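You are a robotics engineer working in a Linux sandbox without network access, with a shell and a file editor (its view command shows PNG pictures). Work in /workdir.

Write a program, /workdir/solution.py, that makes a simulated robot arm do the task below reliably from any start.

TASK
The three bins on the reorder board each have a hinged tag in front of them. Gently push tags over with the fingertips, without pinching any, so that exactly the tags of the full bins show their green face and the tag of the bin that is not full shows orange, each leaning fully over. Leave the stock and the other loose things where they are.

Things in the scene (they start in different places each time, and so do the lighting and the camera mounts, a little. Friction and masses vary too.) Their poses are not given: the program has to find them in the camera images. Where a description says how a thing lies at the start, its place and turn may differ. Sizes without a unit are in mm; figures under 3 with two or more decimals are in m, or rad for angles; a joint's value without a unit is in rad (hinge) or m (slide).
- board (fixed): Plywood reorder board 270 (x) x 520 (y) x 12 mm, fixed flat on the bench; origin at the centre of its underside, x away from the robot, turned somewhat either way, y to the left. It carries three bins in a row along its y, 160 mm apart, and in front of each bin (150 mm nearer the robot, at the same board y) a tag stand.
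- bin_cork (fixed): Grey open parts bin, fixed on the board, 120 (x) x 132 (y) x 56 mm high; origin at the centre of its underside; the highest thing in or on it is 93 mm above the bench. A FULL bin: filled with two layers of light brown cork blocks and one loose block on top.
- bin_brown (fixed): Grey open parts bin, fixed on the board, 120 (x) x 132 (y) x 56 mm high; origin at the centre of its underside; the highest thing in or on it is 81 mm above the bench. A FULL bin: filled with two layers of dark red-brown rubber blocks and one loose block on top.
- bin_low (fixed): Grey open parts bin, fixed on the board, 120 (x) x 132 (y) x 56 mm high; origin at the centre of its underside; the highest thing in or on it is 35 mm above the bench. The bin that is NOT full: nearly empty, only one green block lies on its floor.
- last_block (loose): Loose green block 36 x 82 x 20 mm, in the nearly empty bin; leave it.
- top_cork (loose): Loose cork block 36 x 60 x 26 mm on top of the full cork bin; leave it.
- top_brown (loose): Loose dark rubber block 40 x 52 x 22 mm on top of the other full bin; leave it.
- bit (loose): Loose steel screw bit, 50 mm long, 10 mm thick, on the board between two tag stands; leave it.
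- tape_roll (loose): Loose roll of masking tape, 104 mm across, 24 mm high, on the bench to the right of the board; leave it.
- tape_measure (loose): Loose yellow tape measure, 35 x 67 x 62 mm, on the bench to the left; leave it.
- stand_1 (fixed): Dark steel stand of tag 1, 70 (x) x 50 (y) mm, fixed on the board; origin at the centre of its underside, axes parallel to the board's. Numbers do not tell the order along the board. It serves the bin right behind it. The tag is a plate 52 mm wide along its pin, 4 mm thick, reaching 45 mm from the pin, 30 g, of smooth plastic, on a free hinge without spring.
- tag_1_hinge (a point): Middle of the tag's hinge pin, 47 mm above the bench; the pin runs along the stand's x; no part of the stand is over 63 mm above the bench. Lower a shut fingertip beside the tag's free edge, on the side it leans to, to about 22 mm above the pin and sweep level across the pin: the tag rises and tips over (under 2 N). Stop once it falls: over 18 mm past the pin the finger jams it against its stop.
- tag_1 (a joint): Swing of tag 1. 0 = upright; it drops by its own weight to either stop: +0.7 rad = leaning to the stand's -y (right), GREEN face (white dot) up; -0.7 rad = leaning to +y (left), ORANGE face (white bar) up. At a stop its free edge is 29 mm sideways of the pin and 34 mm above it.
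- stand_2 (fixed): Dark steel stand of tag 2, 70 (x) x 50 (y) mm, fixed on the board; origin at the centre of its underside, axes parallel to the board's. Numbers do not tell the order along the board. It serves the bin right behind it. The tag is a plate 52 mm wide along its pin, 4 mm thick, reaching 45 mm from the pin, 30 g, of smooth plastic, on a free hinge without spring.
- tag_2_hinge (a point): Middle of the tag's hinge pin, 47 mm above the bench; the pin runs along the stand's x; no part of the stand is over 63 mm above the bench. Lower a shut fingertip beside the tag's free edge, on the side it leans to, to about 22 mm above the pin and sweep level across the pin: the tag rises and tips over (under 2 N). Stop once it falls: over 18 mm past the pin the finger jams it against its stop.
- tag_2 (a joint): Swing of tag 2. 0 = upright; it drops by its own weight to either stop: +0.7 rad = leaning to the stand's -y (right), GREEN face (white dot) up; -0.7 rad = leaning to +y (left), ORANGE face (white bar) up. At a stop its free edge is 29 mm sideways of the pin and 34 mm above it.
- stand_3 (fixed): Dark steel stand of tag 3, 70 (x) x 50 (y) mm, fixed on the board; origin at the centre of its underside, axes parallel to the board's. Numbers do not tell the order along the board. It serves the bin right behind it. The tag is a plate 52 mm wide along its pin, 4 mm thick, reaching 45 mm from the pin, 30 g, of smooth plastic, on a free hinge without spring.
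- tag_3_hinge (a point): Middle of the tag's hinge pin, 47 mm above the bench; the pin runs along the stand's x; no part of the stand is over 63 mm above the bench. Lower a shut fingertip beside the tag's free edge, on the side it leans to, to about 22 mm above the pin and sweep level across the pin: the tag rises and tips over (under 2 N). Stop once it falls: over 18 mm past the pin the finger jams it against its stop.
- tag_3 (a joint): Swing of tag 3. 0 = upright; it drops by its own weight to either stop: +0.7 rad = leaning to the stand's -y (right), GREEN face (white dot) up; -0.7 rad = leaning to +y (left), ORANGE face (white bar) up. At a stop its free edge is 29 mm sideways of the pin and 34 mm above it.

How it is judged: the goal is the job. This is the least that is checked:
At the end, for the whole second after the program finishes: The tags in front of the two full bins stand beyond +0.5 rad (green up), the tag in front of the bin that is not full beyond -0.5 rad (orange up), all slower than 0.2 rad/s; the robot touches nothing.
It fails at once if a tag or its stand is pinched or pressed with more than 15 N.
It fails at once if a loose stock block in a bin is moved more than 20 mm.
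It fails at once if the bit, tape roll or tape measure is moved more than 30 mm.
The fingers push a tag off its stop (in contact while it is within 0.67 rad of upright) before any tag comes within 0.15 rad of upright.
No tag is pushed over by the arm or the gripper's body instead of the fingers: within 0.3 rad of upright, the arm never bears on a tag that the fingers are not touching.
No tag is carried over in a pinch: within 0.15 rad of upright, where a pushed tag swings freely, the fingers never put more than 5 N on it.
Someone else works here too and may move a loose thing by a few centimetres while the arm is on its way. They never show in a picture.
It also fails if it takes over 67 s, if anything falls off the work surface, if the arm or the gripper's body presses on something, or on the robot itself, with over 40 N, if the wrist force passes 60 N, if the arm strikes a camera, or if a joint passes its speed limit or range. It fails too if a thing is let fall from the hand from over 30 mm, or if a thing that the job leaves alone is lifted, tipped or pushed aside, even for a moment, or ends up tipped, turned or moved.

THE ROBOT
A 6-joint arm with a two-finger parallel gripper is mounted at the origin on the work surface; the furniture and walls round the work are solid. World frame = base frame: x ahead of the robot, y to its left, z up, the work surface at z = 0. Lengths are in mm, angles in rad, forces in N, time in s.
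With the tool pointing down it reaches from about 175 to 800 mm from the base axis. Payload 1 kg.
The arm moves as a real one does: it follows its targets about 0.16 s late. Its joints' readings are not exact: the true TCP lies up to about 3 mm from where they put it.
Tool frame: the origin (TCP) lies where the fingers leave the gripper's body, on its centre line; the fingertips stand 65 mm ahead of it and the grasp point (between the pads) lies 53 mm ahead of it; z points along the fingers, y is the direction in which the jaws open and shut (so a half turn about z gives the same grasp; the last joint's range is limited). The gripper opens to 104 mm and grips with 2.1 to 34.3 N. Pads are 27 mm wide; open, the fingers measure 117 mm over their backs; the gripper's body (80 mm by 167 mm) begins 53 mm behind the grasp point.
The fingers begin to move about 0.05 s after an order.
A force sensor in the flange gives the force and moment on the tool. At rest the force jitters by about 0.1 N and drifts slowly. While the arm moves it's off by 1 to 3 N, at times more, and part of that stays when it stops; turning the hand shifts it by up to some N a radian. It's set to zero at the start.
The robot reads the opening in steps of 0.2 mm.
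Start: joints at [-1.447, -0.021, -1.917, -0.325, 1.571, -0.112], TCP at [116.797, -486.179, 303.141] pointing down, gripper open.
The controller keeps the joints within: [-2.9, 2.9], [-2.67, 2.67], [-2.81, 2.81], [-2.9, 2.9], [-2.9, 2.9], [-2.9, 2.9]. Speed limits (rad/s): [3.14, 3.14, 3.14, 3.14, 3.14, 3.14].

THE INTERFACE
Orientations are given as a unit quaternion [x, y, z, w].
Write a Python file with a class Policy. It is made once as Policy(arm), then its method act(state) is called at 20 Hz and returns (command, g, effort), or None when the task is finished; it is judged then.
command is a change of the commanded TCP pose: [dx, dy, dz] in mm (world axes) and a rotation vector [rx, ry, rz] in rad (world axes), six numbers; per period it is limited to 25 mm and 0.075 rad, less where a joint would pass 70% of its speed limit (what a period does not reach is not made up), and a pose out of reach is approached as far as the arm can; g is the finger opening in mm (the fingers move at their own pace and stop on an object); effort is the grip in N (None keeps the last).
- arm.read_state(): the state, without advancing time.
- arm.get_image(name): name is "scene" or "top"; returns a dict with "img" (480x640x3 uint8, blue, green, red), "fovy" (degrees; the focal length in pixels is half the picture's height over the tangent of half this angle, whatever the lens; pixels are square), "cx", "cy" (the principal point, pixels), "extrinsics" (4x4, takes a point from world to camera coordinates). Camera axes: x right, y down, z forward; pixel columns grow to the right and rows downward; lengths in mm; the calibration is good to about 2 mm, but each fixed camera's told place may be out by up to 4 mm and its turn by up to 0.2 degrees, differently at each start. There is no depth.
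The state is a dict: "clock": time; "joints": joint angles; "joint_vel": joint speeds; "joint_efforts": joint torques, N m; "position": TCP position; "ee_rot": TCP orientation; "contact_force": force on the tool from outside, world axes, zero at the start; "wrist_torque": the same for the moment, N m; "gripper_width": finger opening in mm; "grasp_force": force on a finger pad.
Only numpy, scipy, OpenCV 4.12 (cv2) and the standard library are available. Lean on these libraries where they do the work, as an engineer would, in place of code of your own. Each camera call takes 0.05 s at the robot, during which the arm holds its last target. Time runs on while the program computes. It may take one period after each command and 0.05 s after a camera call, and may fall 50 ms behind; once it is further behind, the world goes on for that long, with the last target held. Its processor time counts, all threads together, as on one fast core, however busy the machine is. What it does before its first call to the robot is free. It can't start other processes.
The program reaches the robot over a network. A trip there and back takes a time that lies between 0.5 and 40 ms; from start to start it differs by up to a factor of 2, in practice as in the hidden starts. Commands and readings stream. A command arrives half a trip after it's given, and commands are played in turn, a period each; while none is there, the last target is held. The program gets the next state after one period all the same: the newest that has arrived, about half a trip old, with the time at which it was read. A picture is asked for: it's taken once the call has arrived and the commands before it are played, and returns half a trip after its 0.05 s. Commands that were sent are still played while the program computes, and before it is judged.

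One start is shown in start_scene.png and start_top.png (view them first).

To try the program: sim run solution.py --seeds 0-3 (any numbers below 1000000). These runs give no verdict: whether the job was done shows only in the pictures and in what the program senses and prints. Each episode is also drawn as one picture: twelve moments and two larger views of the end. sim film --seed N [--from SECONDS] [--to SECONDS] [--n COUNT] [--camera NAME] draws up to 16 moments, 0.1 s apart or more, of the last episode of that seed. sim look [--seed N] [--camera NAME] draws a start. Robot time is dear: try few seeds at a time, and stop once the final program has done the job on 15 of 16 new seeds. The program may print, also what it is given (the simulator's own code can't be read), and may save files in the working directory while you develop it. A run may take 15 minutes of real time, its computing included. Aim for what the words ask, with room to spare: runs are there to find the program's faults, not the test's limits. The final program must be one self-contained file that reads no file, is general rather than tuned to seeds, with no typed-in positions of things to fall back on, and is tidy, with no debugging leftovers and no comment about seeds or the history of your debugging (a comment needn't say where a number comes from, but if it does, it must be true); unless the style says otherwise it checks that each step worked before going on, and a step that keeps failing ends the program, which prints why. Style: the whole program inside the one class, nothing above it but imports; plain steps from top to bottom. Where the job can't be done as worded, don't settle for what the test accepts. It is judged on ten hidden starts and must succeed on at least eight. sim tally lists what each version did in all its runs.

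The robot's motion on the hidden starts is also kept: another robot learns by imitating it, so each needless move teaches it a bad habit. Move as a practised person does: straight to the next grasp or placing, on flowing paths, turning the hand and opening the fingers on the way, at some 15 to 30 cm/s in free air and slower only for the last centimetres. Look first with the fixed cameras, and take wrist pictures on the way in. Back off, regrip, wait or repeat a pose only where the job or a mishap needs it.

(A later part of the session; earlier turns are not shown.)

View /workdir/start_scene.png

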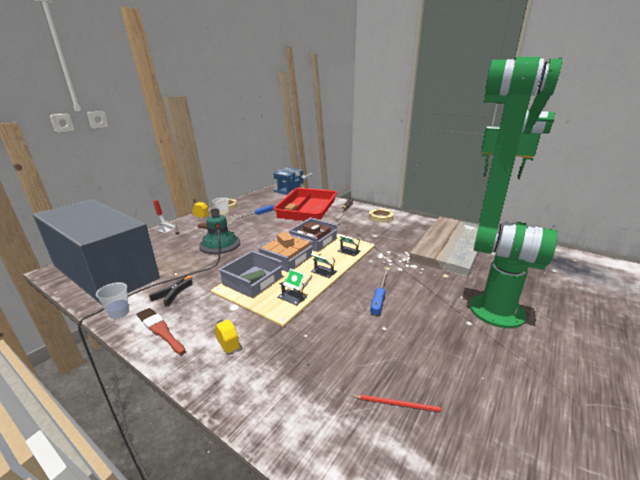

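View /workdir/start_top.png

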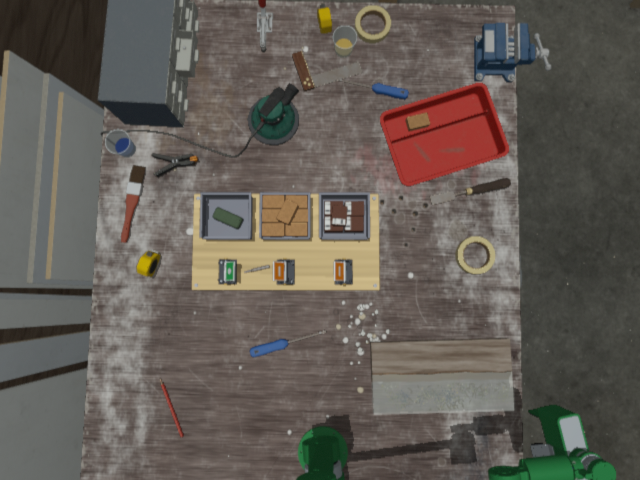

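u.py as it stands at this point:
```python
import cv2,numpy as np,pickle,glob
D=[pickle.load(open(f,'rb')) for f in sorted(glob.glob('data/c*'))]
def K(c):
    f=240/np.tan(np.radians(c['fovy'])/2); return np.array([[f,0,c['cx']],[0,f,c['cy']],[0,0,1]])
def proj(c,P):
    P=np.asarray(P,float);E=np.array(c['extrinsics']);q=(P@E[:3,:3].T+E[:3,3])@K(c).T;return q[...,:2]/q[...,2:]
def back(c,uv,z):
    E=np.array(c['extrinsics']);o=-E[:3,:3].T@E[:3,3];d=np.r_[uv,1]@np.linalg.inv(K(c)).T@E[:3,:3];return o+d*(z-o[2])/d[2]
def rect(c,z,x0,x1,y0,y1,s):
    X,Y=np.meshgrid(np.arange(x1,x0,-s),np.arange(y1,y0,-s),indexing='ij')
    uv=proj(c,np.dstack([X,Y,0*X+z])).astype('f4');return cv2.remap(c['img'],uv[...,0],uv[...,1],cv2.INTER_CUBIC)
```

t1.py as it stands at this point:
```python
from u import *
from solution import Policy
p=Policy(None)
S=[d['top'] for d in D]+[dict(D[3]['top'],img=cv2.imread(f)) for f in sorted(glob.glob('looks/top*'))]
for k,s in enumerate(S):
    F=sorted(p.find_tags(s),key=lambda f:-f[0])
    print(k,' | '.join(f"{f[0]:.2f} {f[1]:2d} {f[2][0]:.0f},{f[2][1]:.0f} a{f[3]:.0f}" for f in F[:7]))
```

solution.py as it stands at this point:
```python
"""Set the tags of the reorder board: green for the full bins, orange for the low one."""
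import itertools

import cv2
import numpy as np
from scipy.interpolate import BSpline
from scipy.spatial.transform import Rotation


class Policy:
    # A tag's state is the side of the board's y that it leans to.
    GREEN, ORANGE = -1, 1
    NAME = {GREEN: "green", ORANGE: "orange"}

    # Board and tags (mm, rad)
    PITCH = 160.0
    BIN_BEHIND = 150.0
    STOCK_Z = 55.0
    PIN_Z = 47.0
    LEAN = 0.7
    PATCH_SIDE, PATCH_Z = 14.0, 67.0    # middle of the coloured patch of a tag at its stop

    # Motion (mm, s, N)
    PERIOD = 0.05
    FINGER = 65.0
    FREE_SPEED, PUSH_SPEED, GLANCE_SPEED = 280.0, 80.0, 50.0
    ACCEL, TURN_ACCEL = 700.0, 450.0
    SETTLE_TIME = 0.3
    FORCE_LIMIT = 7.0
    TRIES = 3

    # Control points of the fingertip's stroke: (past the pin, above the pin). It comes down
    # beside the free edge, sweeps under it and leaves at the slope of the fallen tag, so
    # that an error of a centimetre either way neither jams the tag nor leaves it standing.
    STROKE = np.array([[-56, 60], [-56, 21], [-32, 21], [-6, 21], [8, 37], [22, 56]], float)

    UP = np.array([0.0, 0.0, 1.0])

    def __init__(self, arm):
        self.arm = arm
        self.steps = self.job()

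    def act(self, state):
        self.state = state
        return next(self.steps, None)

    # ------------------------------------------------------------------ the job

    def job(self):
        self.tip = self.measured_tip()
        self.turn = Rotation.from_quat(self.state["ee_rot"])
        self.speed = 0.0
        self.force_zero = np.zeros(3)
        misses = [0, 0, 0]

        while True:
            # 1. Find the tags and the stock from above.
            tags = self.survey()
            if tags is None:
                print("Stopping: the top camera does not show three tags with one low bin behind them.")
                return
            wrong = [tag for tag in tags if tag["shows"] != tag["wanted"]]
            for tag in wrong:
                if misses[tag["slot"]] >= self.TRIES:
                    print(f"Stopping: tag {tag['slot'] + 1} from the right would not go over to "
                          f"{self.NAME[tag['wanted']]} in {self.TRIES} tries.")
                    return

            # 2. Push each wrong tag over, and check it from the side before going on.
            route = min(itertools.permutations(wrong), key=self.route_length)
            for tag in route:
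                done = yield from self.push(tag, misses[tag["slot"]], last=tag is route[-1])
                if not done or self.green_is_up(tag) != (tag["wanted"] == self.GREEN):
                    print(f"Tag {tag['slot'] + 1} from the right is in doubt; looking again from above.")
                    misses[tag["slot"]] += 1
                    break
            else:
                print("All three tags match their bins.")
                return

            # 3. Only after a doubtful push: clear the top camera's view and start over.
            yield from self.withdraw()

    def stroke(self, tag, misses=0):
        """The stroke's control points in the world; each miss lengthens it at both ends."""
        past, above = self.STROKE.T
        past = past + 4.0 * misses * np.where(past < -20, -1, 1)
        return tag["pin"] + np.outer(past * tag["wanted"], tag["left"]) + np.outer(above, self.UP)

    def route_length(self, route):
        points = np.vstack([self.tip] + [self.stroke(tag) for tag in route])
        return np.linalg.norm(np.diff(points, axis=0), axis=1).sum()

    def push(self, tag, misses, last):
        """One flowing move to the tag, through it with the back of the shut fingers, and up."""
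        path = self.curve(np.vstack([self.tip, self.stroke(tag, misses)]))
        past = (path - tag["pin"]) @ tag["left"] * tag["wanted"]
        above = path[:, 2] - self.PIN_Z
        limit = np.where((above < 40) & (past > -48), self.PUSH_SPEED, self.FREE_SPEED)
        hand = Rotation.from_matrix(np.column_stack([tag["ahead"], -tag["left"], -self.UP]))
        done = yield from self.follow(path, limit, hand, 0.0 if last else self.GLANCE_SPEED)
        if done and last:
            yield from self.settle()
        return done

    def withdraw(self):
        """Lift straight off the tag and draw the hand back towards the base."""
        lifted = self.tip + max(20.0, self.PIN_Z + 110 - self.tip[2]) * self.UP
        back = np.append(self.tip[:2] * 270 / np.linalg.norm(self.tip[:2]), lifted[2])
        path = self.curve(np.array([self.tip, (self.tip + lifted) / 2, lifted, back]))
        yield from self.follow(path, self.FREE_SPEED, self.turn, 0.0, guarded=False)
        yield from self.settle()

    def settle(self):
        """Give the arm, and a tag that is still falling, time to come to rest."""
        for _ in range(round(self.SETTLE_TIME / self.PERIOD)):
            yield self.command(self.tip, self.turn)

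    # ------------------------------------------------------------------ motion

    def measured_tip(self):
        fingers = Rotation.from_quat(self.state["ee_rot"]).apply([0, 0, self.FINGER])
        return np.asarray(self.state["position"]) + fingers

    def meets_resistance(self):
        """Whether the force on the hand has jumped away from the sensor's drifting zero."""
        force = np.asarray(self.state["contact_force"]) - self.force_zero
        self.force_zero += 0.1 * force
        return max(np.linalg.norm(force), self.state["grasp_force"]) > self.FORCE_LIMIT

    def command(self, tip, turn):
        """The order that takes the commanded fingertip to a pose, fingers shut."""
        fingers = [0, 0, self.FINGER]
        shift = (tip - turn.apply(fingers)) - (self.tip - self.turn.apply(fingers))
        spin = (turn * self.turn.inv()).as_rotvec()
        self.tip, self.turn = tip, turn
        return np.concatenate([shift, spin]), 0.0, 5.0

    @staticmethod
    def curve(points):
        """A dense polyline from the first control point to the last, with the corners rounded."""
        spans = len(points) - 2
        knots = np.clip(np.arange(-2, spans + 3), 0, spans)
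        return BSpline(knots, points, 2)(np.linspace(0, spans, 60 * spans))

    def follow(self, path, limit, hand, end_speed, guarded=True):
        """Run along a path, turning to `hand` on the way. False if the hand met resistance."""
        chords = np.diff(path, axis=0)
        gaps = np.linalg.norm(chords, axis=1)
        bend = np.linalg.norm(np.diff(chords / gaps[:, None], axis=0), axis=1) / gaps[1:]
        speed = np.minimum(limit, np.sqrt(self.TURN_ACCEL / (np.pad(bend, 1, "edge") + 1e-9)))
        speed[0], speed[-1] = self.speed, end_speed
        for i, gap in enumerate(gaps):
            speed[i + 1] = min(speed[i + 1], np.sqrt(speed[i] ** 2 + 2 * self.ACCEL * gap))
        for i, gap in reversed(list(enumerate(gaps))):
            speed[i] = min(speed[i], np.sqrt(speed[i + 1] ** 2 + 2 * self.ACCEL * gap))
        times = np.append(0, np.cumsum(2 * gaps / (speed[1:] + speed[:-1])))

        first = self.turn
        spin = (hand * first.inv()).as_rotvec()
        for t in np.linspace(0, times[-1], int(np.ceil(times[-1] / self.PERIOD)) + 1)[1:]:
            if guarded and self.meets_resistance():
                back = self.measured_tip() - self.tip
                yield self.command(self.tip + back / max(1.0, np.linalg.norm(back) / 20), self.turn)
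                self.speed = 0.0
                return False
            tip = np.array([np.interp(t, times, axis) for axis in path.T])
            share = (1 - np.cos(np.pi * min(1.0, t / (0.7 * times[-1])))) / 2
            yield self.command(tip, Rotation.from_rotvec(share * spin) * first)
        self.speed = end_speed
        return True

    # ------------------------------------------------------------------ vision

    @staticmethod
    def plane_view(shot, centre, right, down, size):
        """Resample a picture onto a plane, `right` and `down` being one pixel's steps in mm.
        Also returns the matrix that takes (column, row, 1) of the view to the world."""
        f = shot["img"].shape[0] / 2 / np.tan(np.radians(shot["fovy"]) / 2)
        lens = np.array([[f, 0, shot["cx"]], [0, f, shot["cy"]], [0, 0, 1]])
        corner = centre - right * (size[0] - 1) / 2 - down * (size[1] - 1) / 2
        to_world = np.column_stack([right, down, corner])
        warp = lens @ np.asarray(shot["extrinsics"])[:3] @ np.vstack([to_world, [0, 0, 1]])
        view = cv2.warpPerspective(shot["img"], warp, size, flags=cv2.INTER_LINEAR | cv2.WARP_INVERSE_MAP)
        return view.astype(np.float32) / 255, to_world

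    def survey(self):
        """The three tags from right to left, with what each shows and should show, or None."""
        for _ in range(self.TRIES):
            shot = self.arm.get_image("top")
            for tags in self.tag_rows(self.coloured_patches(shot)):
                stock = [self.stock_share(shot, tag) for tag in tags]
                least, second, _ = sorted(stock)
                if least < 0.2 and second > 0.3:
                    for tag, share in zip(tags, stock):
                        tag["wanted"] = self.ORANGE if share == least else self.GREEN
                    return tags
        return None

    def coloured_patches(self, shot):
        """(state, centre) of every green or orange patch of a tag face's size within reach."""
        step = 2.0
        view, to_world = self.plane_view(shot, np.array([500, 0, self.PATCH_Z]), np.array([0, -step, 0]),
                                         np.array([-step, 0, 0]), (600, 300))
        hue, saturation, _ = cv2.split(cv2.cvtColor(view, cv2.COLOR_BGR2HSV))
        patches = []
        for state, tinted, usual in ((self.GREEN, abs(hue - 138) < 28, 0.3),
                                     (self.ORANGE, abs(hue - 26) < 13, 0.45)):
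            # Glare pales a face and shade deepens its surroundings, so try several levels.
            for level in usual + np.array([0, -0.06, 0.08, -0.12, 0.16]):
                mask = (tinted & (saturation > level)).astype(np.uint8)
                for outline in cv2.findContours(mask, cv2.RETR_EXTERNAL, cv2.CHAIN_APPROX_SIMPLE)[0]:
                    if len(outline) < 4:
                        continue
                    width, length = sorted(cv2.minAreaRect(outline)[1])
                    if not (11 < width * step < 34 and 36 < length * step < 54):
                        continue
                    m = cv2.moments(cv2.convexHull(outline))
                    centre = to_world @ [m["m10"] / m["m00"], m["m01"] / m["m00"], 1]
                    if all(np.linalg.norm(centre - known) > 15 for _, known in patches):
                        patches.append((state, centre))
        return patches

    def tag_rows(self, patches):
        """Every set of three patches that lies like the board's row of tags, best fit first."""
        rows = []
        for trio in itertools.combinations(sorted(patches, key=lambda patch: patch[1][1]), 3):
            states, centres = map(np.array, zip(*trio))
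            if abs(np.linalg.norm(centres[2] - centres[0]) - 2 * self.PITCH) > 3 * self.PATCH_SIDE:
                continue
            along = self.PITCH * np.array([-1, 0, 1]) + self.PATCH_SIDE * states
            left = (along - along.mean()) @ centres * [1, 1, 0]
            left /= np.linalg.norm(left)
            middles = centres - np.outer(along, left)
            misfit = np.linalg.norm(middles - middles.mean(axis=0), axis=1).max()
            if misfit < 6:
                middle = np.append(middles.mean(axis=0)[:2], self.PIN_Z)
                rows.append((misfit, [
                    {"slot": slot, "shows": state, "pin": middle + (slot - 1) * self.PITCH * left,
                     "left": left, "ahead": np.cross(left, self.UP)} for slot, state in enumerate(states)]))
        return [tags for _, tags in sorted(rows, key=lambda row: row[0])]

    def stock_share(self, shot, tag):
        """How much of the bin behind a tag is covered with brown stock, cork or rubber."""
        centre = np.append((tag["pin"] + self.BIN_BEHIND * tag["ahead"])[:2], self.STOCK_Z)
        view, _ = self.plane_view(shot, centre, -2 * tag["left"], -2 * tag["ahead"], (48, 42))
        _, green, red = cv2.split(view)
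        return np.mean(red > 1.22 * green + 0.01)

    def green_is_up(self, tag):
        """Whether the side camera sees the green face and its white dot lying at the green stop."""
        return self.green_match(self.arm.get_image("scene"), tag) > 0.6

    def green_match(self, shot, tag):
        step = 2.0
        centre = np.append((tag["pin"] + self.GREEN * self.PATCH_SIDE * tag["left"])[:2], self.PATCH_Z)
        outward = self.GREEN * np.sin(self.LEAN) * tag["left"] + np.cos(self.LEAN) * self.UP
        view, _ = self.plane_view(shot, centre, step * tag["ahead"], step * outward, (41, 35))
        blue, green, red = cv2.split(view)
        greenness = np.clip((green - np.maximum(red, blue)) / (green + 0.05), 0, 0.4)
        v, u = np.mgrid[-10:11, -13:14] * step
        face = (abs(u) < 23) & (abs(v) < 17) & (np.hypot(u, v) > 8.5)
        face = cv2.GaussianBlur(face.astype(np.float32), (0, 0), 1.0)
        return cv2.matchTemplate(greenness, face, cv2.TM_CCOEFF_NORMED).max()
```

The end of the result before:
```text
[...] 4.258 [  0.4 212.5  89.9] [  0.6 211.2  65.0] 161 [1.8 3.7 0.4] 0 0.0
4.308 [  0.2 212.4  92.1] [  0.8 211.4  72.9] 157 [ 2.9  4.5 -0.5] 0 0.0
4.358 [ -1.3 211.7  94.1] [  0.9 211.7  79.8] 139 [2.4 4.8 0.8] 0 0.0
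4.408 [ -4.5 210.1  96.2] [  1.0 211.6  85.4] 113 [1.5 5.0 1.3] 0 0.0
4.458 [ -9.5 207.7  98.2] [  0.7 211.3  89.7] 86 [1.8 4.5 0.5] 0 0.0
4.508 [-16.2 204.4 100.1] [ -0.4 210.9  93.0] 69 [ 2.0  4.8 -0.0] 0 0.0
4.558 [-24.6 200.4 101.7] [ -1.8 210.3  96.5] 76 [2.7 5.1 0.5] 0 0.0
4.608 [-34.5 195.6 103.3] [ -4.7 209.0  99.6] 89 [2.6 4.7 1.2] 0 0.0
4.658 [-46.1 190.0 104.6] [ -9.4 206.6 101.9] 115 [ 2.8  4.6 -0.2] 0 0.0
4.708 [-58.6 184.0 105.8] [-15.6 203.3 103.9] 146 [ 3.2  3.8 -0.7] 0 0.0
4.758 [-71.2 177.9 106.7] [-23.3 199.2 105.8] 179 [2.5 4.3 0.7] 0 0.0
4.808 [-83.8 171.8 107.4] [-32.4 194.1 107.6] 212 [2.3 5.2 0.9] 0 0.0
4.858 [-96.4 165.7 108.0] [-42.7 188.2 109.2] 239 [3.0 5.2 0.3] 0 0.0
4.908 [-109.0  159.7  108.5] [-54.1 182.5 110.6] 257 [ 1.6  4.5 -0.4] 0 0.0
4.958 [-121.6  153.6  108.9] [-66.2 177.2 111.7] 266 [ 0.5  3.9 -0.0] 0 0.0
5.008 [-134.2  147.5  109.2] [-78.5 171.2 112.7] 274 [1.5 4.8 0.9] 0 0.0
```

```bash
cd /workdir; python3 - <<'E'
s=open('solution.py').read()
doc='"""Set the tags of the reorder board: green for the full bins, orange for the low one."""\n'
s=s.replace(doc,'').replace("class Policy:\n","class Policy:\n    "+doc+"\n")
s=s.replace('''        return self.green_match(self.arm.get_image("scene"), tag) > 0.6

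    def green_match(self, shot, tag):
        step = 2.0
''','''        shot = self.arm.get_image("scene")
        step = 2.0
''')
s=s.replace("cv2.TM_CCOEFF_NORMED).max()","cv2.TM_CCOEFF_NORMED).max() > 0.65")
s=s.replace('''                    break
            else:''','''                    break
                print(f"Tag {tag['slot'] + 1} from the right now shows {self.NAME[tag['wanted']]}.")
            else:''')
s=s.replace("    FINGER = 65.0\n","    FINGER = 65.0                       # from the TCP to the fingertips\n")
s=s.replace("        self.steps = self.job()\n","""        self.state = None
        self.tip = self.turn = None     # commanded fingertip position and hand orientation
        self.speed = 0.0
        self.force_zero = np.zeros(3)
        self.steps = self.job()
""")
s=s.replace("""        self.speed = 0.0
        self.force_zero = np.zeros(3)
        misses""","        misses")
open('solution.py','w').write(s)
E
cat solution.py; sim run solution.py --seeds 1000-1003
```

```text
import itertools

import cv2
import numpy as np
from scipy.interpolate import BSpline
from scipy.spatial.transform import Rotation


class Policy:
    """Set the tags of the reorder board: green for the full bins, orange for the low one."""

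    # A tag's state is the side of the board's y that it leans to.
    GREEN, ORANGE = -1, 1
    NAME = {GREEN: "green", ORANGE: "orange"}

    # Board and tags (mm, rad)
    PITCH = 160.0
    BIN_BEHIND = 150.0
    STOCK_Z = 55.0
    PIN_Z = 47.0
    LEAN = 0.7
    PATCH_SIDE, PATCH_Z = 14.0, 67.0    # middle of the coloured patch of a tag at its stop

    # Motion (mm, s, N)
    PERIOD = 0.05
    FINGER = 65.0                       # from the TCP to the fingertips
    FREE_SPEED, PUSH_SPEED, GLANCE_SPEED = 280.0, 80.0, 50.0
    ACCEL, TURN_ACCEL = 700.0, 450.0
    SETTLE_TIME = 0.3
    FORCE_LIMIT = 7.0
    TRIES = 3

    # Control points of the fingertip's stroke: (past the pin, above the pin). It comes down
    # beside the free edge, sweeps under it and leaves at the slope of the fallen tag, so
    # that an error of a centimetre either way neither jams the tag nor leaves it standing.
    STROKE = np.array([[-56, 60], [-56, 21], [-32, 21], [-6, 21], [8, 37], [22, 56]], float)

    UP = np.array([0.0, 0.0, 1.0])

    def __init__(self, arm):
        self.arm = arm
        self.state = None
        self.tip = self.turn = None     # commanded fingertip position and hand orientation
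        self.speed = 0.0
        self.force_zero = np.zeros(3)
        self.steps = self.job()

    def act(self, state):
        self.state = state
        return next(self.steps, None)

    # ------------------------------------------------------------------ the job

    def job(self):
        self.tip = self.measured_tip()
        self.turn = Rotation.from_quat(self.state["ee_rot"])
        misses = [0, 0, 0]

        while True:
            # 1. Find the tags and the stock from above.
            tags = self.survey()
            if tags is None:
                print("Stopping: the top camera does not show three tags with one low bin behind them.")
                return
            wrong = [tag for tag in tags if tag["shows"] != tag["wanted"]]
            for tag in wrong:
                if misses[tag["slot"]] >= self.TRIES:
                    print(f"Stopping: tag {tag['slot'] + 1} from the right would not go over to "
                          f"{self.NAME[tag['wanted']]} in {self.TRIES} tries.")
                    return

            # 2. Push each wrong tag over, and check it from the side before going on.
            route = min(itertools.permutations(wrong), key=self.route_length)
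            for tag in route:
                done = yield from self.push(tag, misses[tag["slot"]], last=tag is route[-1])
                if not done or self.green_is_up(tag) != (tag["wanted"] == self.GREEN):
                    print(f"Tag {tag['slot'] + 1} from the right is in doubt; looking again from above.")
                    misses[tag["slot"]] += 1
                    break
                print(f"Tag {tag['slot'] + 1} from the right now shows {self.NAME[tag['wanted']]}.")
            else:
                print("All three tags match their bins.")
                return

            # 3. Only after a doubtful push: clear the top camera's view and start over.
            yield from self.withdraw()

    def stroke(self, tag, misses=0):
        """The stroke's control points in the world; each miss lengthens it at both ends."""
        past, above = self.STROKE.T
        past = past + 4.0 * misses * np.where(past < -20, -1, 1)
        return tag["pin"] + np.outer(past * tag["wanted"], tag["left"]) + np.outer(above, self.UP)

    def route_length(self, route):
        points = np.vstack([self.tip] + [self.stroke(tag) for tag in route])
        return np.linalg.norm(np.diff(points, axis=0), axis=1).sum()

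    def push(self, tag, misses, last):
        """One flowing move to the tag, through it with the back of the shut fingers, and up."""
        path = self.curve(np.vstack([self.tip, self.stroke(tag, misses)]))
        past = (path - tag["pin"]) @ tag["left"] * tag["wanted"]
        above = path[:, 2] - self.PIN_Z
        limit = np.where((above < 40) & (past > -48), self.PUSH_SPEED, self.FREE_SPEED)
        hand = Rotation.from_matrix(np.column_stack([tag["ahead"], -tag["left"], -self.UP]))
        done = yield from self.follow(path, limit, hand, 0.0 if last else self.GLANCE_SPEED)
        if done and last:
            yield from self.settle()
        return done

    def withdraw(self):
        """Lift straight off the tag and draw the hand back towards the base."""
        lifted = self.tip + max(20.0, self.PIN_Z + 110 - self.tip[2]) * self.UP
        back = np.append(self.tip[:2] * 270 / np.linalg.norm(self.tip[:2]), lifted[2])
        path = self.curve(np.array([self.tip, (self.tip + lifted) / 2, lifted, back]))
        yield from self.follow(path, self.FREE_SPEED, self.turn, 0.0, guarded=False)
        yield from self.settle()

    def settle(self):
        """Give the arm, and a tag that is still falling, time to come to rest."""
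        for _ in range(round(self.SETTLE_TIME / self.PERIOD)):
            yield self.command(self.tip, self.turn)

    # ------------------------------------------------------------------ motion

    def measured_tip(self):
        fingers = Rotation.from_quat(self.state["ee_rot"]).apply([0, 0, self.FINGER])
        return np.asarray(self.state["position"]) + fingers

    def meets_resistance(self):
        """Whether the force on the hand has jumped away from the sensor's drifting zero."""
        force = np.asarray(self.state["contact_force"]) - self.force_zero
        self.force_zero += 0.1 * force
        return max(np.linalg.norm(force), self.state["grasp_force"]) > self.FORCE_LIMIT

    def command(self, tip, turn):
        """The order that takes the commanded fingertip to a pose, fingers shut."""
        fingers = [0, 0, self.FINGER]
        shift = (tip - turn.apply(fingers)) - (self.tip - self.turn.apply(fingers))
        spin = (turn * self.turn.inv()).as_rotvec()
        self.tip, self.turn = tip, turn
        return np.concatenate([shift, spin]), 0.0, 5.0

    @staticmethod
    def curve(points):
        """A dense polyline from the first control point to the last, with the corners rounded."""
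        spans = len(points) - 2
        knots = np.clip(np.arange(-2, spans + 3), 0, spans)
        return BSpline(knots, points, 2)(np.linspace(0, spans, 60 * spans))

    def follow(self, path, limit, hand, end_speed, guarded=True):
        """Run along a path, turning to `hand` on the way. False if the hand met resistance."""
        chords = np.diff(path, axis=0)
        gaps = np.linalg.norm(chords, axis=1)
        bend = np.linalg.norm(np.diff(chords / gaps[:, None], axis=0), axis=1) / gaps[1:]
        speed = np.minimum(limit, np.sqrt(self.TURN_ACCEL / (np.pad(bend, 1, "edge") + 1e-9)))
        speed[0], speed[-1] = self.speed, end_speed
        for i, gap in enumerate(gaps):
            speed[i + 1] = min(speed[i + 1], np.sqrt(speed[i] ** 2 + 2 * self.ACCEL * gap))
        for i, gap in reversed(list(enumerate(gaps))):
            speed[i] = min(speed[i], np.sqrt(speed[i + 1] ** 2 + 2 * self.ACCEL * gap))
        times = np.append(0, np.cumsum(2 * gaps / (speed[1:] + speed[:-1])))

        first = self.turn
        spin = (hand * first.inv()).as_rotvec()
        for t in np.linspace(0, times[-1], int(np.ceil(times[-1] / self.PERIOD)) + 1)[1:]:
            if guarded and self.meets_resistance():
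                back = self.measured_tip() - self.tip
                yield self.command(self.tip + back / max(1.0, np.linalg.norm(back) / 20), self.turn)
                self.speed = 0.0
                return False
            tip = np.array([np.interp(t, times, axis) for axis in path.T])
            share = (1 - np.cos(np.pi * min(1.0, t / (0.7 * times[-1])))) / 2
            yield self.command(tip, Rotation.from_rotvec(share * spin) * first)
        self.speed = end_speed
        return True

    # ------------------------------------------------------------------ vision

    @staticmethod
    def plane_view(shot, centre, right, down, size):
        """Resample a picture onto a plane, `right` and `down` being one pixel's steps in mm.
        Also returns the matrix that takes (column, row, 1) of the view to the world."""
        f = shot["img"].shape[0] / 2 / np.tan(np.radians(shot["fovy"]) / 2)
        lens = np.array([[f, 0, shot["cx"]], [0, f, shot["cy"]], [0, 0, 1]])
        corner = centre - right * (size[0] - 1) / 2 - down * (size[1] - 1) / 2
        to_world = np.column_stack([right, down, corner])
        warp = lens @ np.asarray(shot["extrinsics"])[:3] @ np.vstack([to_world, [0, 0, 1]])
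        view = cv2.warpPerspective(shot["img"], warp, size, flags=cv2.INTER_LINEAR | cv2.WARP_INVERSE_MAP)
        return view.astype(np.float32) / 255, to_world

    def survey(self):
        """The three tags from right to left, with what each shows and should show, or None."""
        for _ in range(self.TRIES):
            shot = self.arm.get_image("top")
            for tags in self.tag_rows(self.coloured_patches(shot)):
                stock = [self.stock_share(shot, tag) for tag in tags]
                least, second, _ = sorted(stock)
                if least < 0.2 and second > 0.3:
                    for tag, share in zip(tags, stock):
                        tag["wanted"] = self.ORANGE if share == least else self.GREEN
                    return tags
        return None

    def coloured_patches(self, shot):
        """(state, centre) of every green or orange patch of a tag face's size within reach."""
        step = 2.0
        view, to_world = self.plane_view(shot, np.array([500, 0, self.PATCH_Z]), np.array([0, -step, 0]),
                                         np.array([-step, 0, 0]), (600, 300))
        hue, saturation, _ = cv2.split(cv2.cvtColor(view, cv2.COLOR_BGR2HSV))
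        patches = []
        for state, tinted, usual in ((self.GREEN, abs(hue - 138) < 28, 0.3),
                                     (self.ORANGE, abs(hue - 26) < 13, 0.45)):
            # Glare pales a face and shade deepens its surroundings, so try several levels.
            for level in usual + np.array([0, -0.06, 0.08, -0.12, 0.16]):
                mask = (tinted & (saturation > level)).astype(np.uint8)
                for outline in cv2.findContours(mask, cv2.RETR_EXTERNAL, cv2.CHAIN_APPROX_SIMPLE)[0]:
                    if len(outline) < 4:
                        continue
                    width, length = sorted(cv2.minAreaRect(outline)[1])
                    if not (11 < width * step < 34 and 36 < length * step < 54):
                        continue
                    m = cv2.moments(cv2.convexHull(outline))
                    centre = to_world @ [m["m10"] / m["m00"], m["m01"] / m["m00"], 1]
                    if all(np.linalg.norm(centre - known) > 15 for _, known in patches):
                        patches.append((state, centre))
        return patches

    def tag_rows(self, patches):
        """Every set of three patches that lies like the board's row of tags, best fit first."""
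        rows = []
        for trio in itertools.combinations(sorted(patches, key=lambda patch: patch[1][1]), 3):
            states, centres = map(np.array, zip(*trio))
            if abs(np.linalg.norm(centres[2] - centres[0]) - 2 * self.PITCH) > 3 * self.PATCH_SIDE:
                continue
            along = self.PITCH * np.array([-1, 0, 1]) + self.PATCH_SIDE * states
            left = (along - along.mean()) @ centres * [1, 1, 0]
            left /= np.linalg.norm(left)
            middles = centres - np.outer(along, left)
            misfit = np.linalg.norm(middles - middles.mean(axis=0), axis=1).max()
            if misfit < 6:
                middle = np.append(middles.mean(axis=0)[:2], self.PIN_Z)
                rows.append((misfit, [
                    {"slot": slot, "shows": state, "pin": middle + (slot - 1) * self.PITCH * left,
                     "left": left, "ahead": np.cross(left, self.UP)} for slot, state in enumerate(states)]))
        return [tags for _, tags in sorted(rows, key=lambda row: row[0])]

    def stock_share(self, shot, tag):
        """How much of the bin behind a tag is covered with brown stock, cork or rubber."""
        centre = np.append((tag["pin"] + self.BIN_BEHIND * tag["ahead"])[:2], self.STOCK_Z)
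        view, _ = self.plane_view(shot, centre, -2 * tag["left"], -2 * tag["ahead"], (48, 42))
        _, green, red = cv2.split(view)
        return np.mean(red > 1.22 * green + 0.01)

    def green_is_up(self, tag):
        """Whether the side camera sees the green face and its white dot lying at the green stop."""
        shot = self.arm.get_image("scene")
        step = 2.0
        centre = np.append((tag["pin"] + self.GREEN * self.PATCH_SIDE * tag["left"])[:2], self.PATCH_Z)
        outward = self.GREEN * np.sin(self.LEAN) * tag["left"] + np.cos(self.LEAN) * self.UP
        view, _ = self.plane_view(shot, centre, step * tag["ahead"], step * outward, (41, 35))
        blue, green, red = cv2.split(view)
        greenness = np.clip((green - np.maximum(red, blue)) / (green + 0.05), 0, 0.4)
        v, u = np.mgrid[-10:11, -13:14] * step
        face = (abs(u) < 23) & (abs(v) < 17) & (np.hypot(u, v) > 8.5)
        face = cv2.GaussianBlur(face.astype(np.float32), (0, 0), 1.0)
        return cv2.matchTemplate(greenness, face, cv2.TM_CCOEFF_NORMED).max() > 0.65
seed 1000: ran (5.72 s)
  peaks (forces smoothed over 0.04 s; joint_speed as a share of its limit): {'wrist_N': 0.81, 'joint_speed': 0.21}
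  printed:
    Tag 1 from the right now shows green.
    All three tags match their bins.
seed 1001: ran (5.33 s)
  peaks (forces smoothed over 0.04 s; joint_speed as a share of its limit): {'wrist_N': 0.74, 'joint_speed': 0.21}
  printed:
    Tag 1 from the right now shows green.
    All three tags match their bins.
seed 1002: ran (6.72 s)
  peaks (forces smoothed over 0.04 s; joint_speed as a share of its limit): {'wrist_N': 0.91, 'joint_speed': 0.28}
  printed:
    Tag 3 from the right now shows green.
    All three tags match their bins.
seed 1003: ran (5.47 s)
  peaks (forces smoothed over 0.04 s; joint_speed as a share of its limit): {'wrist_N': 0.77, 'joint_speed': 0.23}
  printed:
    Tag 1 from the right now shows green.
    All three tags match their bins.
seed 1000 drawn, picture: /workdir/pics/film_16_1000.png
seed 1001 drawn, picture: /workdir/pics/film_16_1001.png
seed 1002 drawn, picture: /workdir/pics/film_16_1002.png
seed 1003 drawn, picture: /workdir/pics/film_16_1003.png
4 run
```

```bash
cd /workdir; cat > ends.py <<'E'
import cv2,numpy as np,glob,sys
o=[]
for s in sys.argv[1:]:
    im=cv2.imread(glob.glob(f'pics/film_*_{s}.png')[-1])
    a=cv2.resize(im[675+120:675+310,150:440],None,fx=1.6,fy=1.6,interpolation=cv2.INTER_CUBIC)
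    b=cv2.resize(im[675+170:675+310,780:994],(464,304),interpolation=cv2.INTER_CUBIC)
    t=np.hstack([a,b]);cv2.putText(t,s,(5,20),0,.7,(0,255,255),2);o.append(t)
cv2.imwrite('z.png',np.vstack([np.hstack(o[i:i+2]) for i in range(0,len(o),2)]))
E
python3 ends.py 1000 1001 1002 1003
```

View /workdir/z.png

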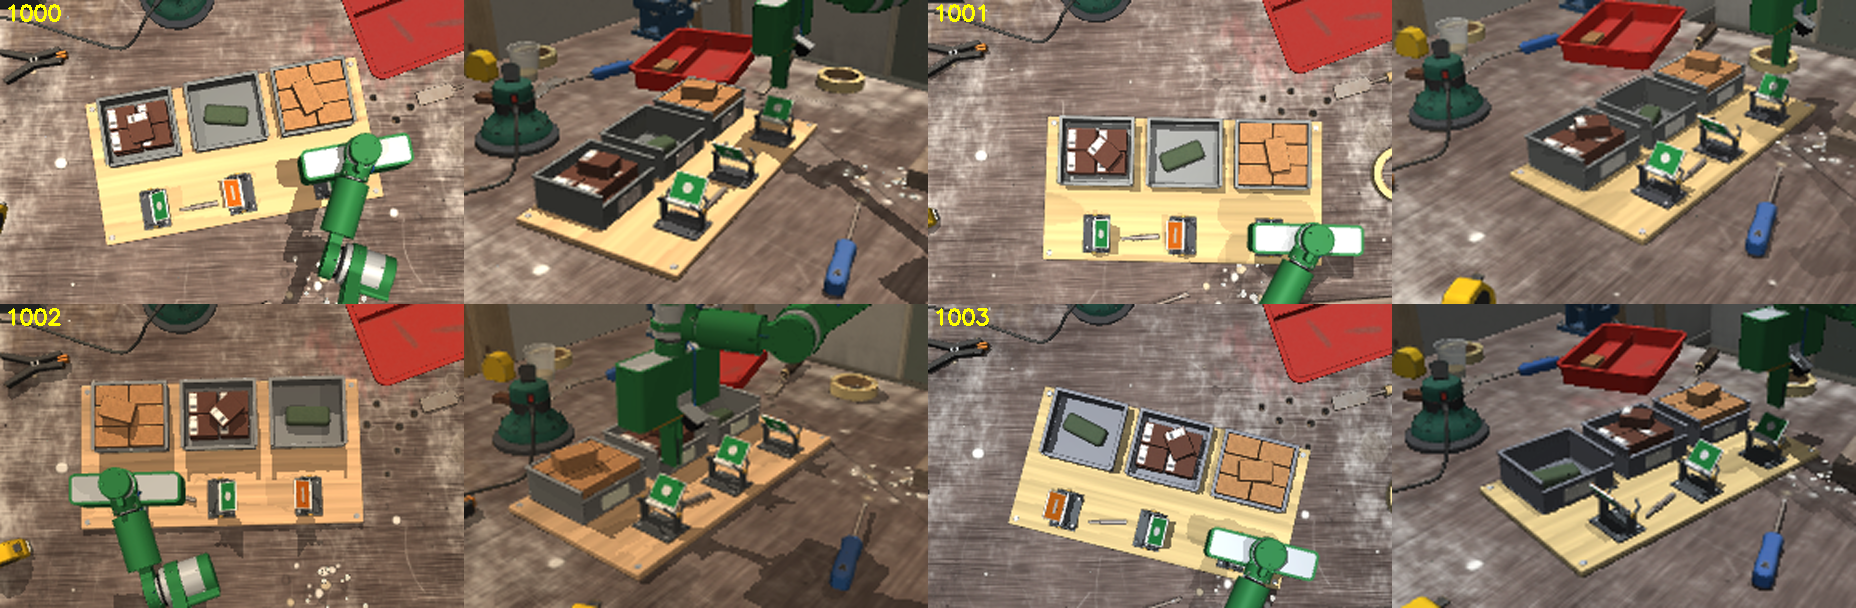

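```bash
cd /workdir; sim run solution.py --seeds 1004-1009 | grep -v drawn; python3 ends.py $(seq 1004 1009)
```

View /workdir/z.png

```text
seed 1004: ran (5.81 s, 0.07 s of it while the program computed)
  peaks (forces smoothed over 0.04 s; joint_speed as a share of its limit): {'wrist_N': 0.79, 'joint_speed': 0.23}
  printed:
    Tag 2 from the right now shows green.
    All three tags match their bins.
seed 1005: ran (6.02 s, 0.09 s of it while the program computed)
  peaks (forces smoothed over 0.04 s; joint_speed as a share of its limit): {'wrist_N': 0.8, 'joint_speed': 0.25}
  printed:
    Tag 2 from the right now shows green.
    All three tags match their bins.
seed 1006: ran (6.42 s, 0.08 s of it while the program computed)
  peaks (forces smoothed over 0.04 s; joint_speed as a share of its limit): {'wrist_N': 0.83, 'joint_speed': 0.28}
  printed:
    Tag 3 from the right now shows green.
    All three tags match their bins.
seed 1007: ran (6.18 s)
  peaks (forces smoothed over 0.04 s; joint_speed as a share of its limit): {'wrist_N': 0.86, 'joint_speed': 0.25}
  printed:
    Tag 2 from the right now shows green.
    All three tags match their bins.
seed 1008: ran (10.17 s)
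  peaks (forces smoothed over 0.04 s; joint_speed as a share of its limit): {'wrist_N': 1.25, 'joint_speed': 0.21}
  printed:
    Tag 1 from the right now shows green.
    Tag 2 from the right now shows orange.
    Tag 3 from the right now shows green.
    All three tags match their bins.
seed 1009: ran (5.37 s)
  peaks (forces smoothed over 0.04 s; joint_speed as a share of its limit): {'wrist_N': 0.76, 'joint_speed': 0.21}
  printed:
    Tag 1 from the right now shows green.
    All three tags match their bins.
6 run
```

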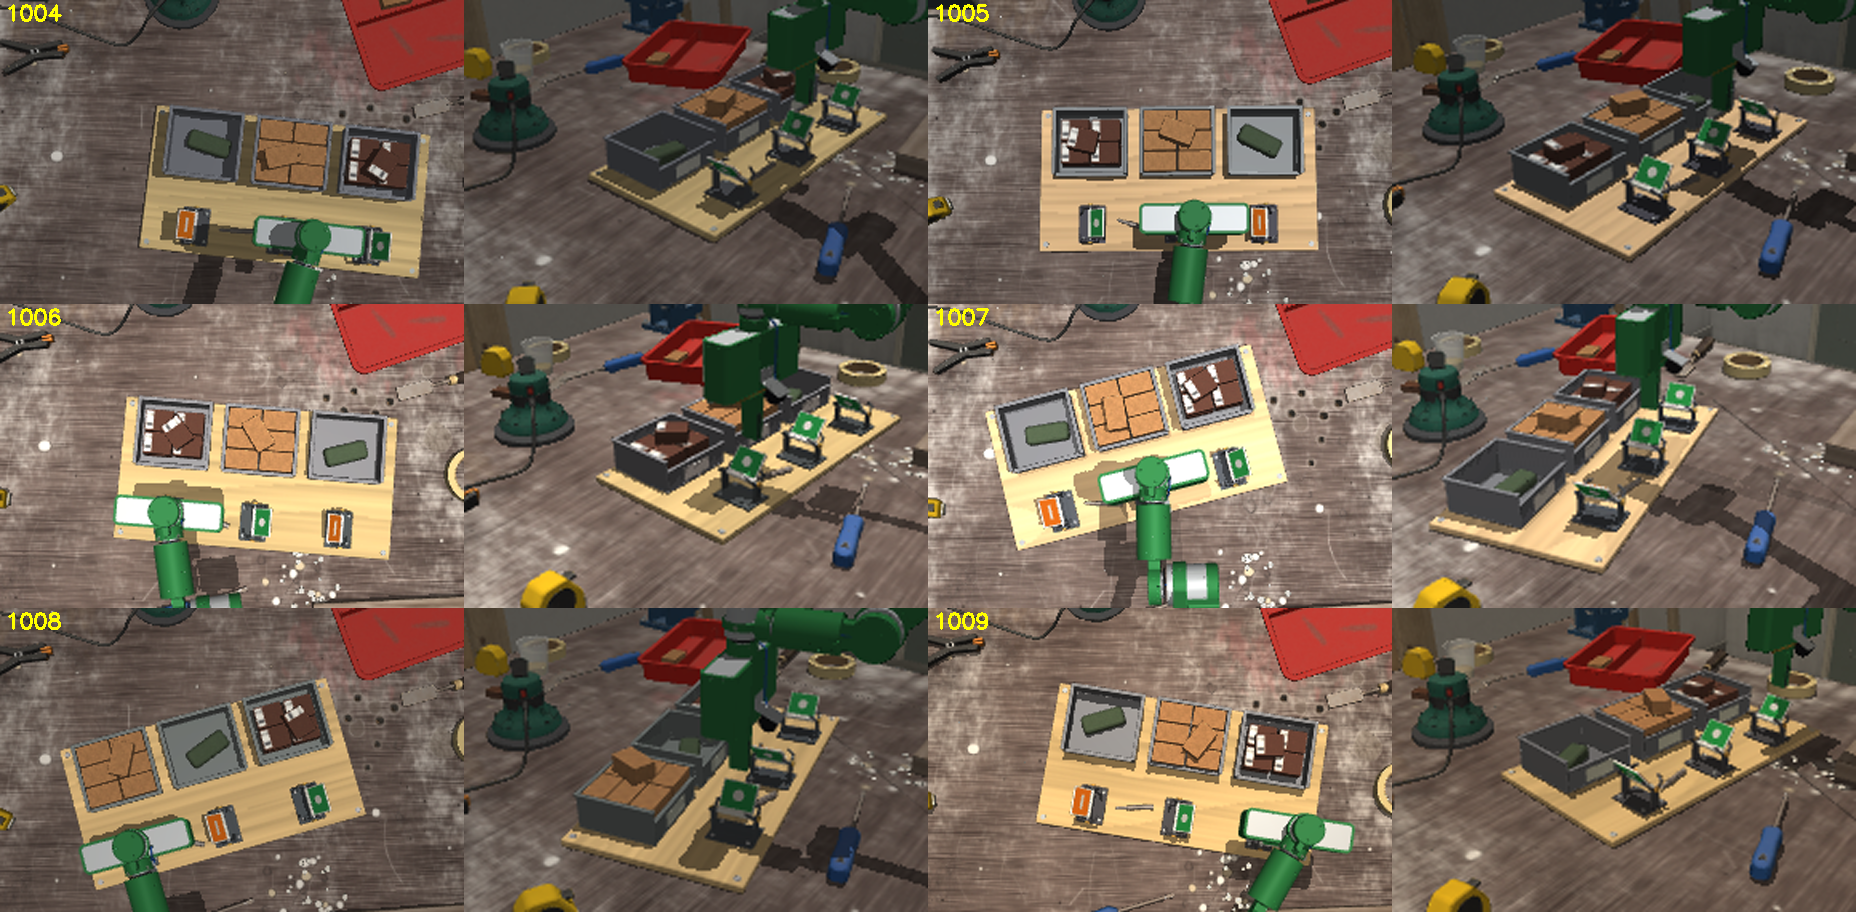

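```bash
cd /workdir; mkdir -p l2; for s in $(seq 1010 1039); do f=$(sim look --seed $s --camera top | sed 's/picture: //'); cp $f l2/$s.png; done; python3 - <<'E'
from u import *
from solution import Policy
class A:
    def get_image(s,n): return s.d
a=A();p=Policy(a)
for f in sorted(glob.glob('l2/*')):
    a.d=dict(D[3]['top'],img=cv2.imread(f));T=p.survey()
    print(f,None if T is None else (sum(t['shows']!=t['wanted'] for t in T).item(),[t['wanted'] for t in T],round(float(np.arctan2(*T[0]['ahead'][1::-1])),2)))
E
```

```text
l2/1010.png (1, [-1, -1, 1], 0.06)
l2/1011.png (1, [-1, -1, 1], 0.13)
l2/1012.png (1, [-1, 1, -1], 0.0)
l2/1013.png (1, [1, -1, -1], 0.07)
l2/1014.png (1, [-1, -1, 1], 0.05)
l2/1015.png (3, [1, -1, -1], -0.28)
l2/1016.png (3, [1, -1, -1], 0.04)
l2/1017.png (3, [1, -1, -1], 0.03)
l2/1018.png (3, [-1, 1, -1], -0.16)
l2/1019.png (3, [-1, -1, 1], -0.05)
l2/1020.png (1, [1, -1, -1], -0.14)
l2/1021.png (1, [-1, 1, -1], 0.21)
l2/1022.png (1, [-1, -1, 1], 0.16)
l2/1023.png (1, [-1, 1, -1], -0.11)
l2/1024.png (1, [-1, -1, 1], -0.01)
l2/1025.png (3, [1, -1, -1], -0.02)
l2/1026.png (1, [-1, 1, -1], -0.19)
l2/1027.png (1, [1, -1, -1], -0.11)
l2/1028.png (3, [-1, 1, -1], 0.07)
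l2/1029.png (1, [-1, -1, 1], 0.19)
l2/1030.png (3, [1, -1, -1], -0.01)
l2/1031.png None
l2/1032.png (1, [-1, 1, -1], 0.24)
l2/1033.png (3, [1, -1, -1], -0.27)
l2/1034.png (1, [1, -1, -1], -0.06)
l2/1035.png (1, [-1, -1, 1], -0.11)
l2/1036.png (3, [-1, -1, 1], -0.04)
l2/1037.png (3, [-1, -1, 1], 0.2)
l2/1038.png (1, [-1, -1, 1], 0.08)
l2/1039.png (1, [-1, -1, 1], 0.28)
```

```bash
cd /workdir; python3 - <<'E'
from u import *
from solution import Policy
p=Policy(None);s=dict(D[3]['top'],img=cv2.imread('l2/1031.png'))
P=p.coloured_patches(s);print(P)
for T in p.tag_rows(P): print([p.stock_share(s,t) for t in T])
cv2.imwrite('z.png',cv2.resize(s['img'][150:340,160:440],None,fx=6,fy=6,interpolation=cv2.INTER_CUBIC))
E
```

View /workdir/z.png

```text
[(1, array([435.68085106,  91.80535855,  67.        ])), (1, array([453.10549212, 241.74823274,  67.        ])), (1, array([468.39416984,  85.99239544,  67.        ])), (1, array([444.71581197, -80.53205128,  67.        ])), (1, array([750.37517434, 507.44769874,  67.        ]))]
```

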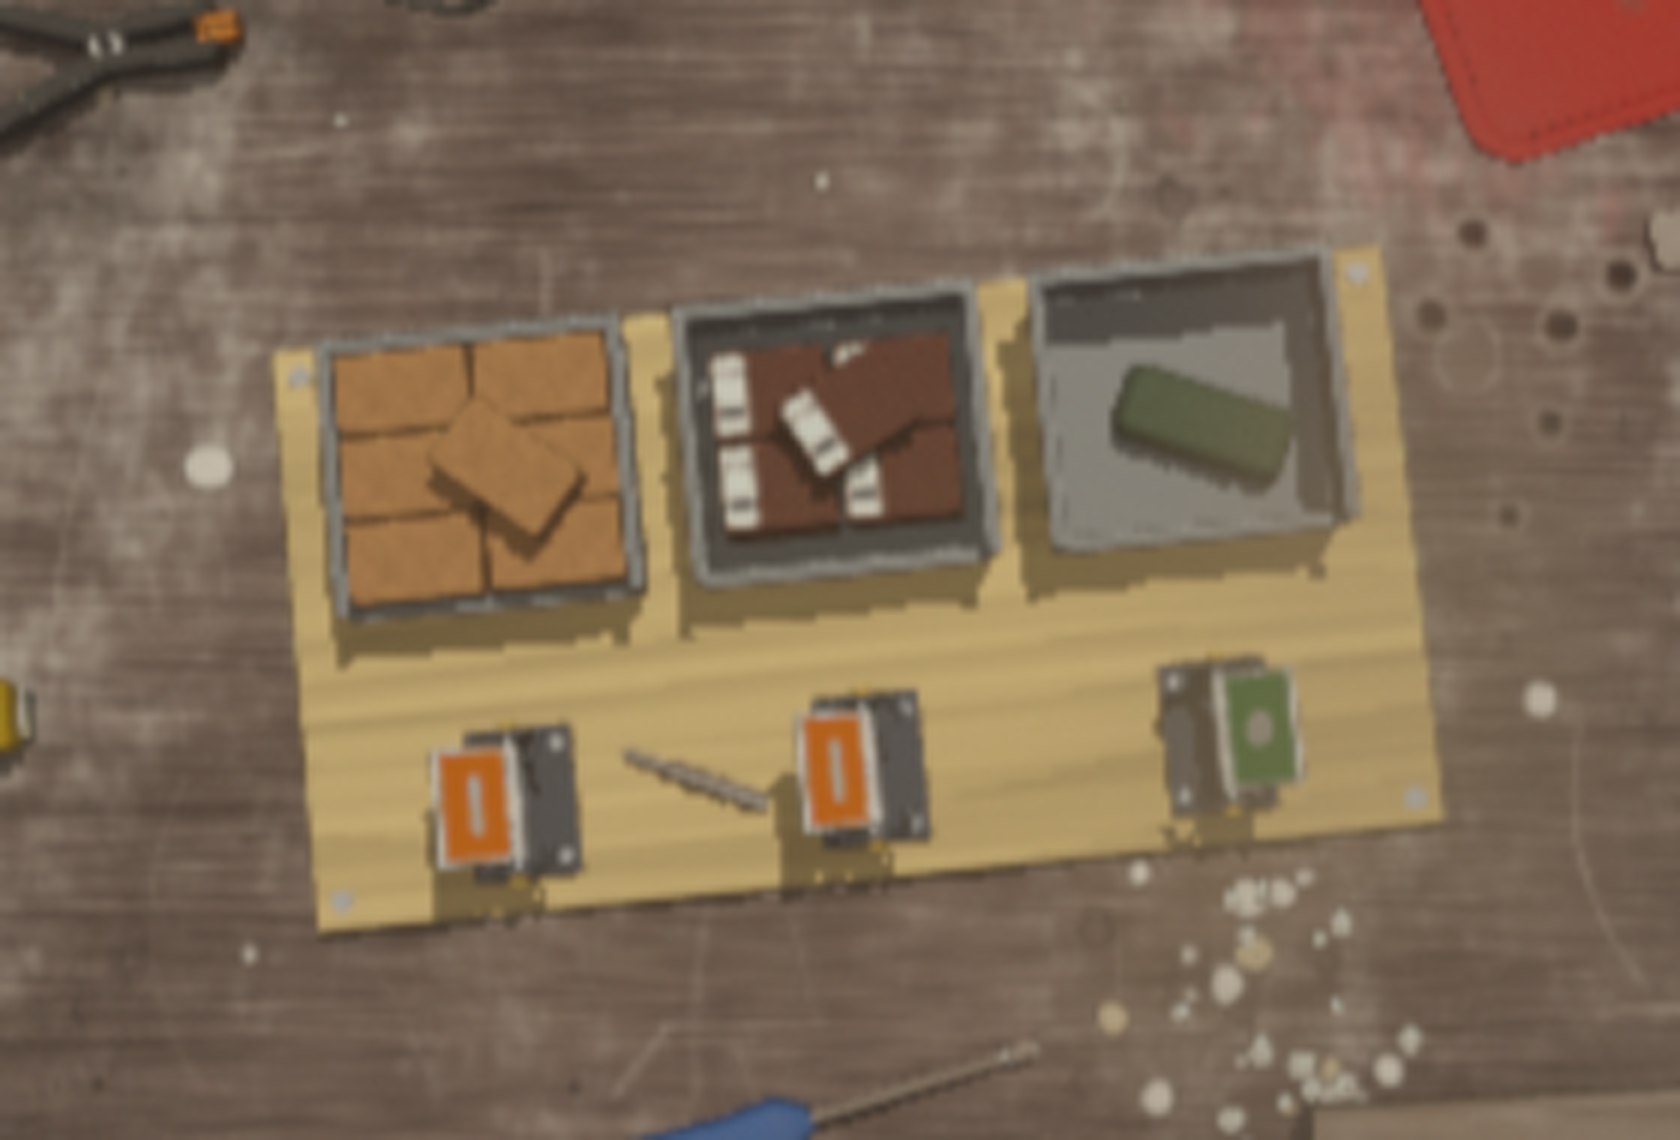

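```bash
cd /workdir; cp solution.py v1.py; python3 - <<'E'
s=open('solution.py').read()
a=s.index("    def survey(self):");b=s.index("    def tag_rows(")
s=s[:a]+'''    @staticmethod
    def redness(view):
        """Red against green, whatever the brightness: 0 for white and grey, negative for green."""
        _, green, red = cv2.split(view)
        return (red - green) / (red + green + 0.05)

    def survey(self):
        """The three tags from right to left, with what each shows and should show, or None."""
        for _ in range(self.TRIES):
            shot = self.arm.get_image("top")
            for tags in self.tag_rows(self.coloured_patches(shot)):
                stock = [self.stock_redness(shot, tag) for tag in tags]
                least, second, _ = sorted(stock)
                if second - least > 0.03:
                    for tag, redness in zip(tags, stock):
                        tag["wanted"] = self.ORANGE if redness == least else self.GREEN
                    return tags
        return None

    def coloured_patches(self, shot):
        """(state, centre) of every green or orange patch of a tag face's size with a white mark."""
        step = 2.0
        view, to_world = self.plane_view(shot, np.array([500, 0, self.PATCH_Z]), np.array([0, -step, 0]),
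                                         np.array([-step, 0, 0]), (600, 300))
        redness = self.redness(view)
        patches = []
        for state, colour in ((self.GREEN, -redness), (self.ORANGE, redness)):
            # Glare pales and tints a face, so cut it from its white frame at several levels.
            for level in (0.12, 0.09, 0.16, 0.06, 0.21, 0.03, 0.0, -0.03):
                mask = (colour > level).astype(np.uint8)
                for outline in cv2.findContours(mask, cv2.RETR_LIST, cv2.CHAIN_APPROX_SIMPLE)[0]:
                    if len(outline) < 4:
                        continue
                    width, length = sorted(cv2.minAreaRect(outline)[1])
                    if not (13 < width * step < 34 and 38 < length * step < 54):
                        continue
                    hull = cv2.convexHull(outline)
                    m = cv2.moments(hull)
                    pixel = (m["m10"] / m["m00"], m["m01"] / m["m00"])
                    window = cv2.getRectSubPix(colour, (7, 15), pixel)
                    marked = np.percentile(window, 75) - window[6:9, 3].mean() > 0.025
                    centre = to_world @ (*pixel, 1)
                    if (marked and m["m00"] > 0.8 * width * length
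                            and all(np.linalg.norm(centre - known) > 15 for _, known in patches)):
                        patches.append((state, centre))
        return patches

'''.replace("                    hull = cv2.convexHull(outline)\n                    m = cv2.moments(hull)\n","                    m = cv2.moments(cv2.convexHull(outline))\n")+s[b:]
a=s.index("    def stock_share(");b=s.index("    def green_is_up(")
s=s[:a]+'''    def stock_redness(self, shot, tag):
        """Mean redness in the bin behind a tag: cork and rubber are red beside a grey floor."""
        centre = np.append((tag["pin"] + self.BIN_BEHIND * tag["ahead"])[:2], self.STOCK_Z)
        view, _ = self.plane_view(shot, centre, -2 * tag["left"], -2 * tag["ahead"], (48, 42))
        return self.redness(view).mean()

'''+s[b:]
open('solution.py','w').write(s)
E
cat > t4.py <<'E'
from u import *
import solution,v1,time
class A:
    def get_image(s,n): return s.d
a=A();p=solution.Policy(a);q=v1.Policy(a);p.TRIES=q.TRIES=1
S=[d['top'] for d in D]+[dict(D[3]['top'],img=cv2.imread(f)) for f in sorted(glob.glob('looks/top*')+glob.glob('l[23]/*'))]
key=lambda T:[(int(t['shows']),t['wanted']) for t in T]
ref=[];dev=[];mar=[];n=[];rows=[];tm=[]
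for k,s in enumerate(S):
    a.d=s;t=time.process_time();T=p.survey();tm.append(time.process_time()-t);U=q.survey();ref.append(T)
    if T is None: print(k,'FAIL');continue
    P=p.coloured_patches(s);n.append(len(P));rows.append(len(p.tag_rows(P)));st=sorted(p.stock_redness(s,t) for t in T);mar.append(st[1]-st[0])
    if U is None: print(k,'old fails; new',key(T));continue
    if key(T)!=key(U): print(k,'differs')
    dev.append(max(np.linalg.norm(x['pin']-y['pin']) for x,y in zip(T,U)))
print(len(S),'dev',max(dev),'margin',min(mar),'patches',max(n),'rows',max(rows),'time',np.mean(tm))
rng=np.random.default_rng(0);Y,X=np.mgrid[:480,:640]
for al in (.25,.4,.5):
  r={'new':[0,0,0,0],'old':[0,0,0,0]}
  for s,T in zip(S,ref):
   if T is None: continue
   for rep in range(2):
    t=T[rng.integers(3)];c=proj(s,t['pin']+t['ahead']*rng.choice([0,150]))+rng.normal(0,8,2)
    w=al*np.exp(-((X-c[0])**2+(Y-c[1])**2)/2/rng.uniform(18,45)**2)[...,None]
    col=[(80,115,160),(200,200,200),(150,190,220),(60,60,60),(110,130,150)][rng.integers(5)]
    a.d=dict(s,img=np.clip(s['img']*(1-w)+w*col+rng.normal(0,1.5,(480,640,3)),0,255).astype('u1'))
    for nm,pp in (('new',p),('old',q)):
        U=pp.survey()
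        if U is None: r[nm][1]+=1
        elif key(U)!=key(T): r[nm][2]+=1
        else: r[nm][0]+=1; r[nm][3]=max(r[nm][3],round(float(max(np.linalg.norm(x['pin']-y['pin']) for x,y in zip(T,U))),1))
  print(al,'ok/none/wrong/maxerr',r)
E
python3 t4.py
```

```text
27 old fails; new [(-1, 1), (1, -1), (1, -1)]
86 dev 3.226744174662934 margin 0.09270433 patches 5 rows 2 time 0.13120919487209304
0.25 ok/none/wrong/maxerr {'new': [172, 0, 0, 1.1], 'old': [151, 21, 0, 2.4]}
0.4 ok/none/wrong/maxerr {'new': [172, 0, 0, 1.4], 'old': [131, 41, 0, 3.9]}
0.5 ok/none/wrong/maxerr {'new': [171, 1, 0, 1.7], 'old': [115, 57, 0, 2.5]}
```

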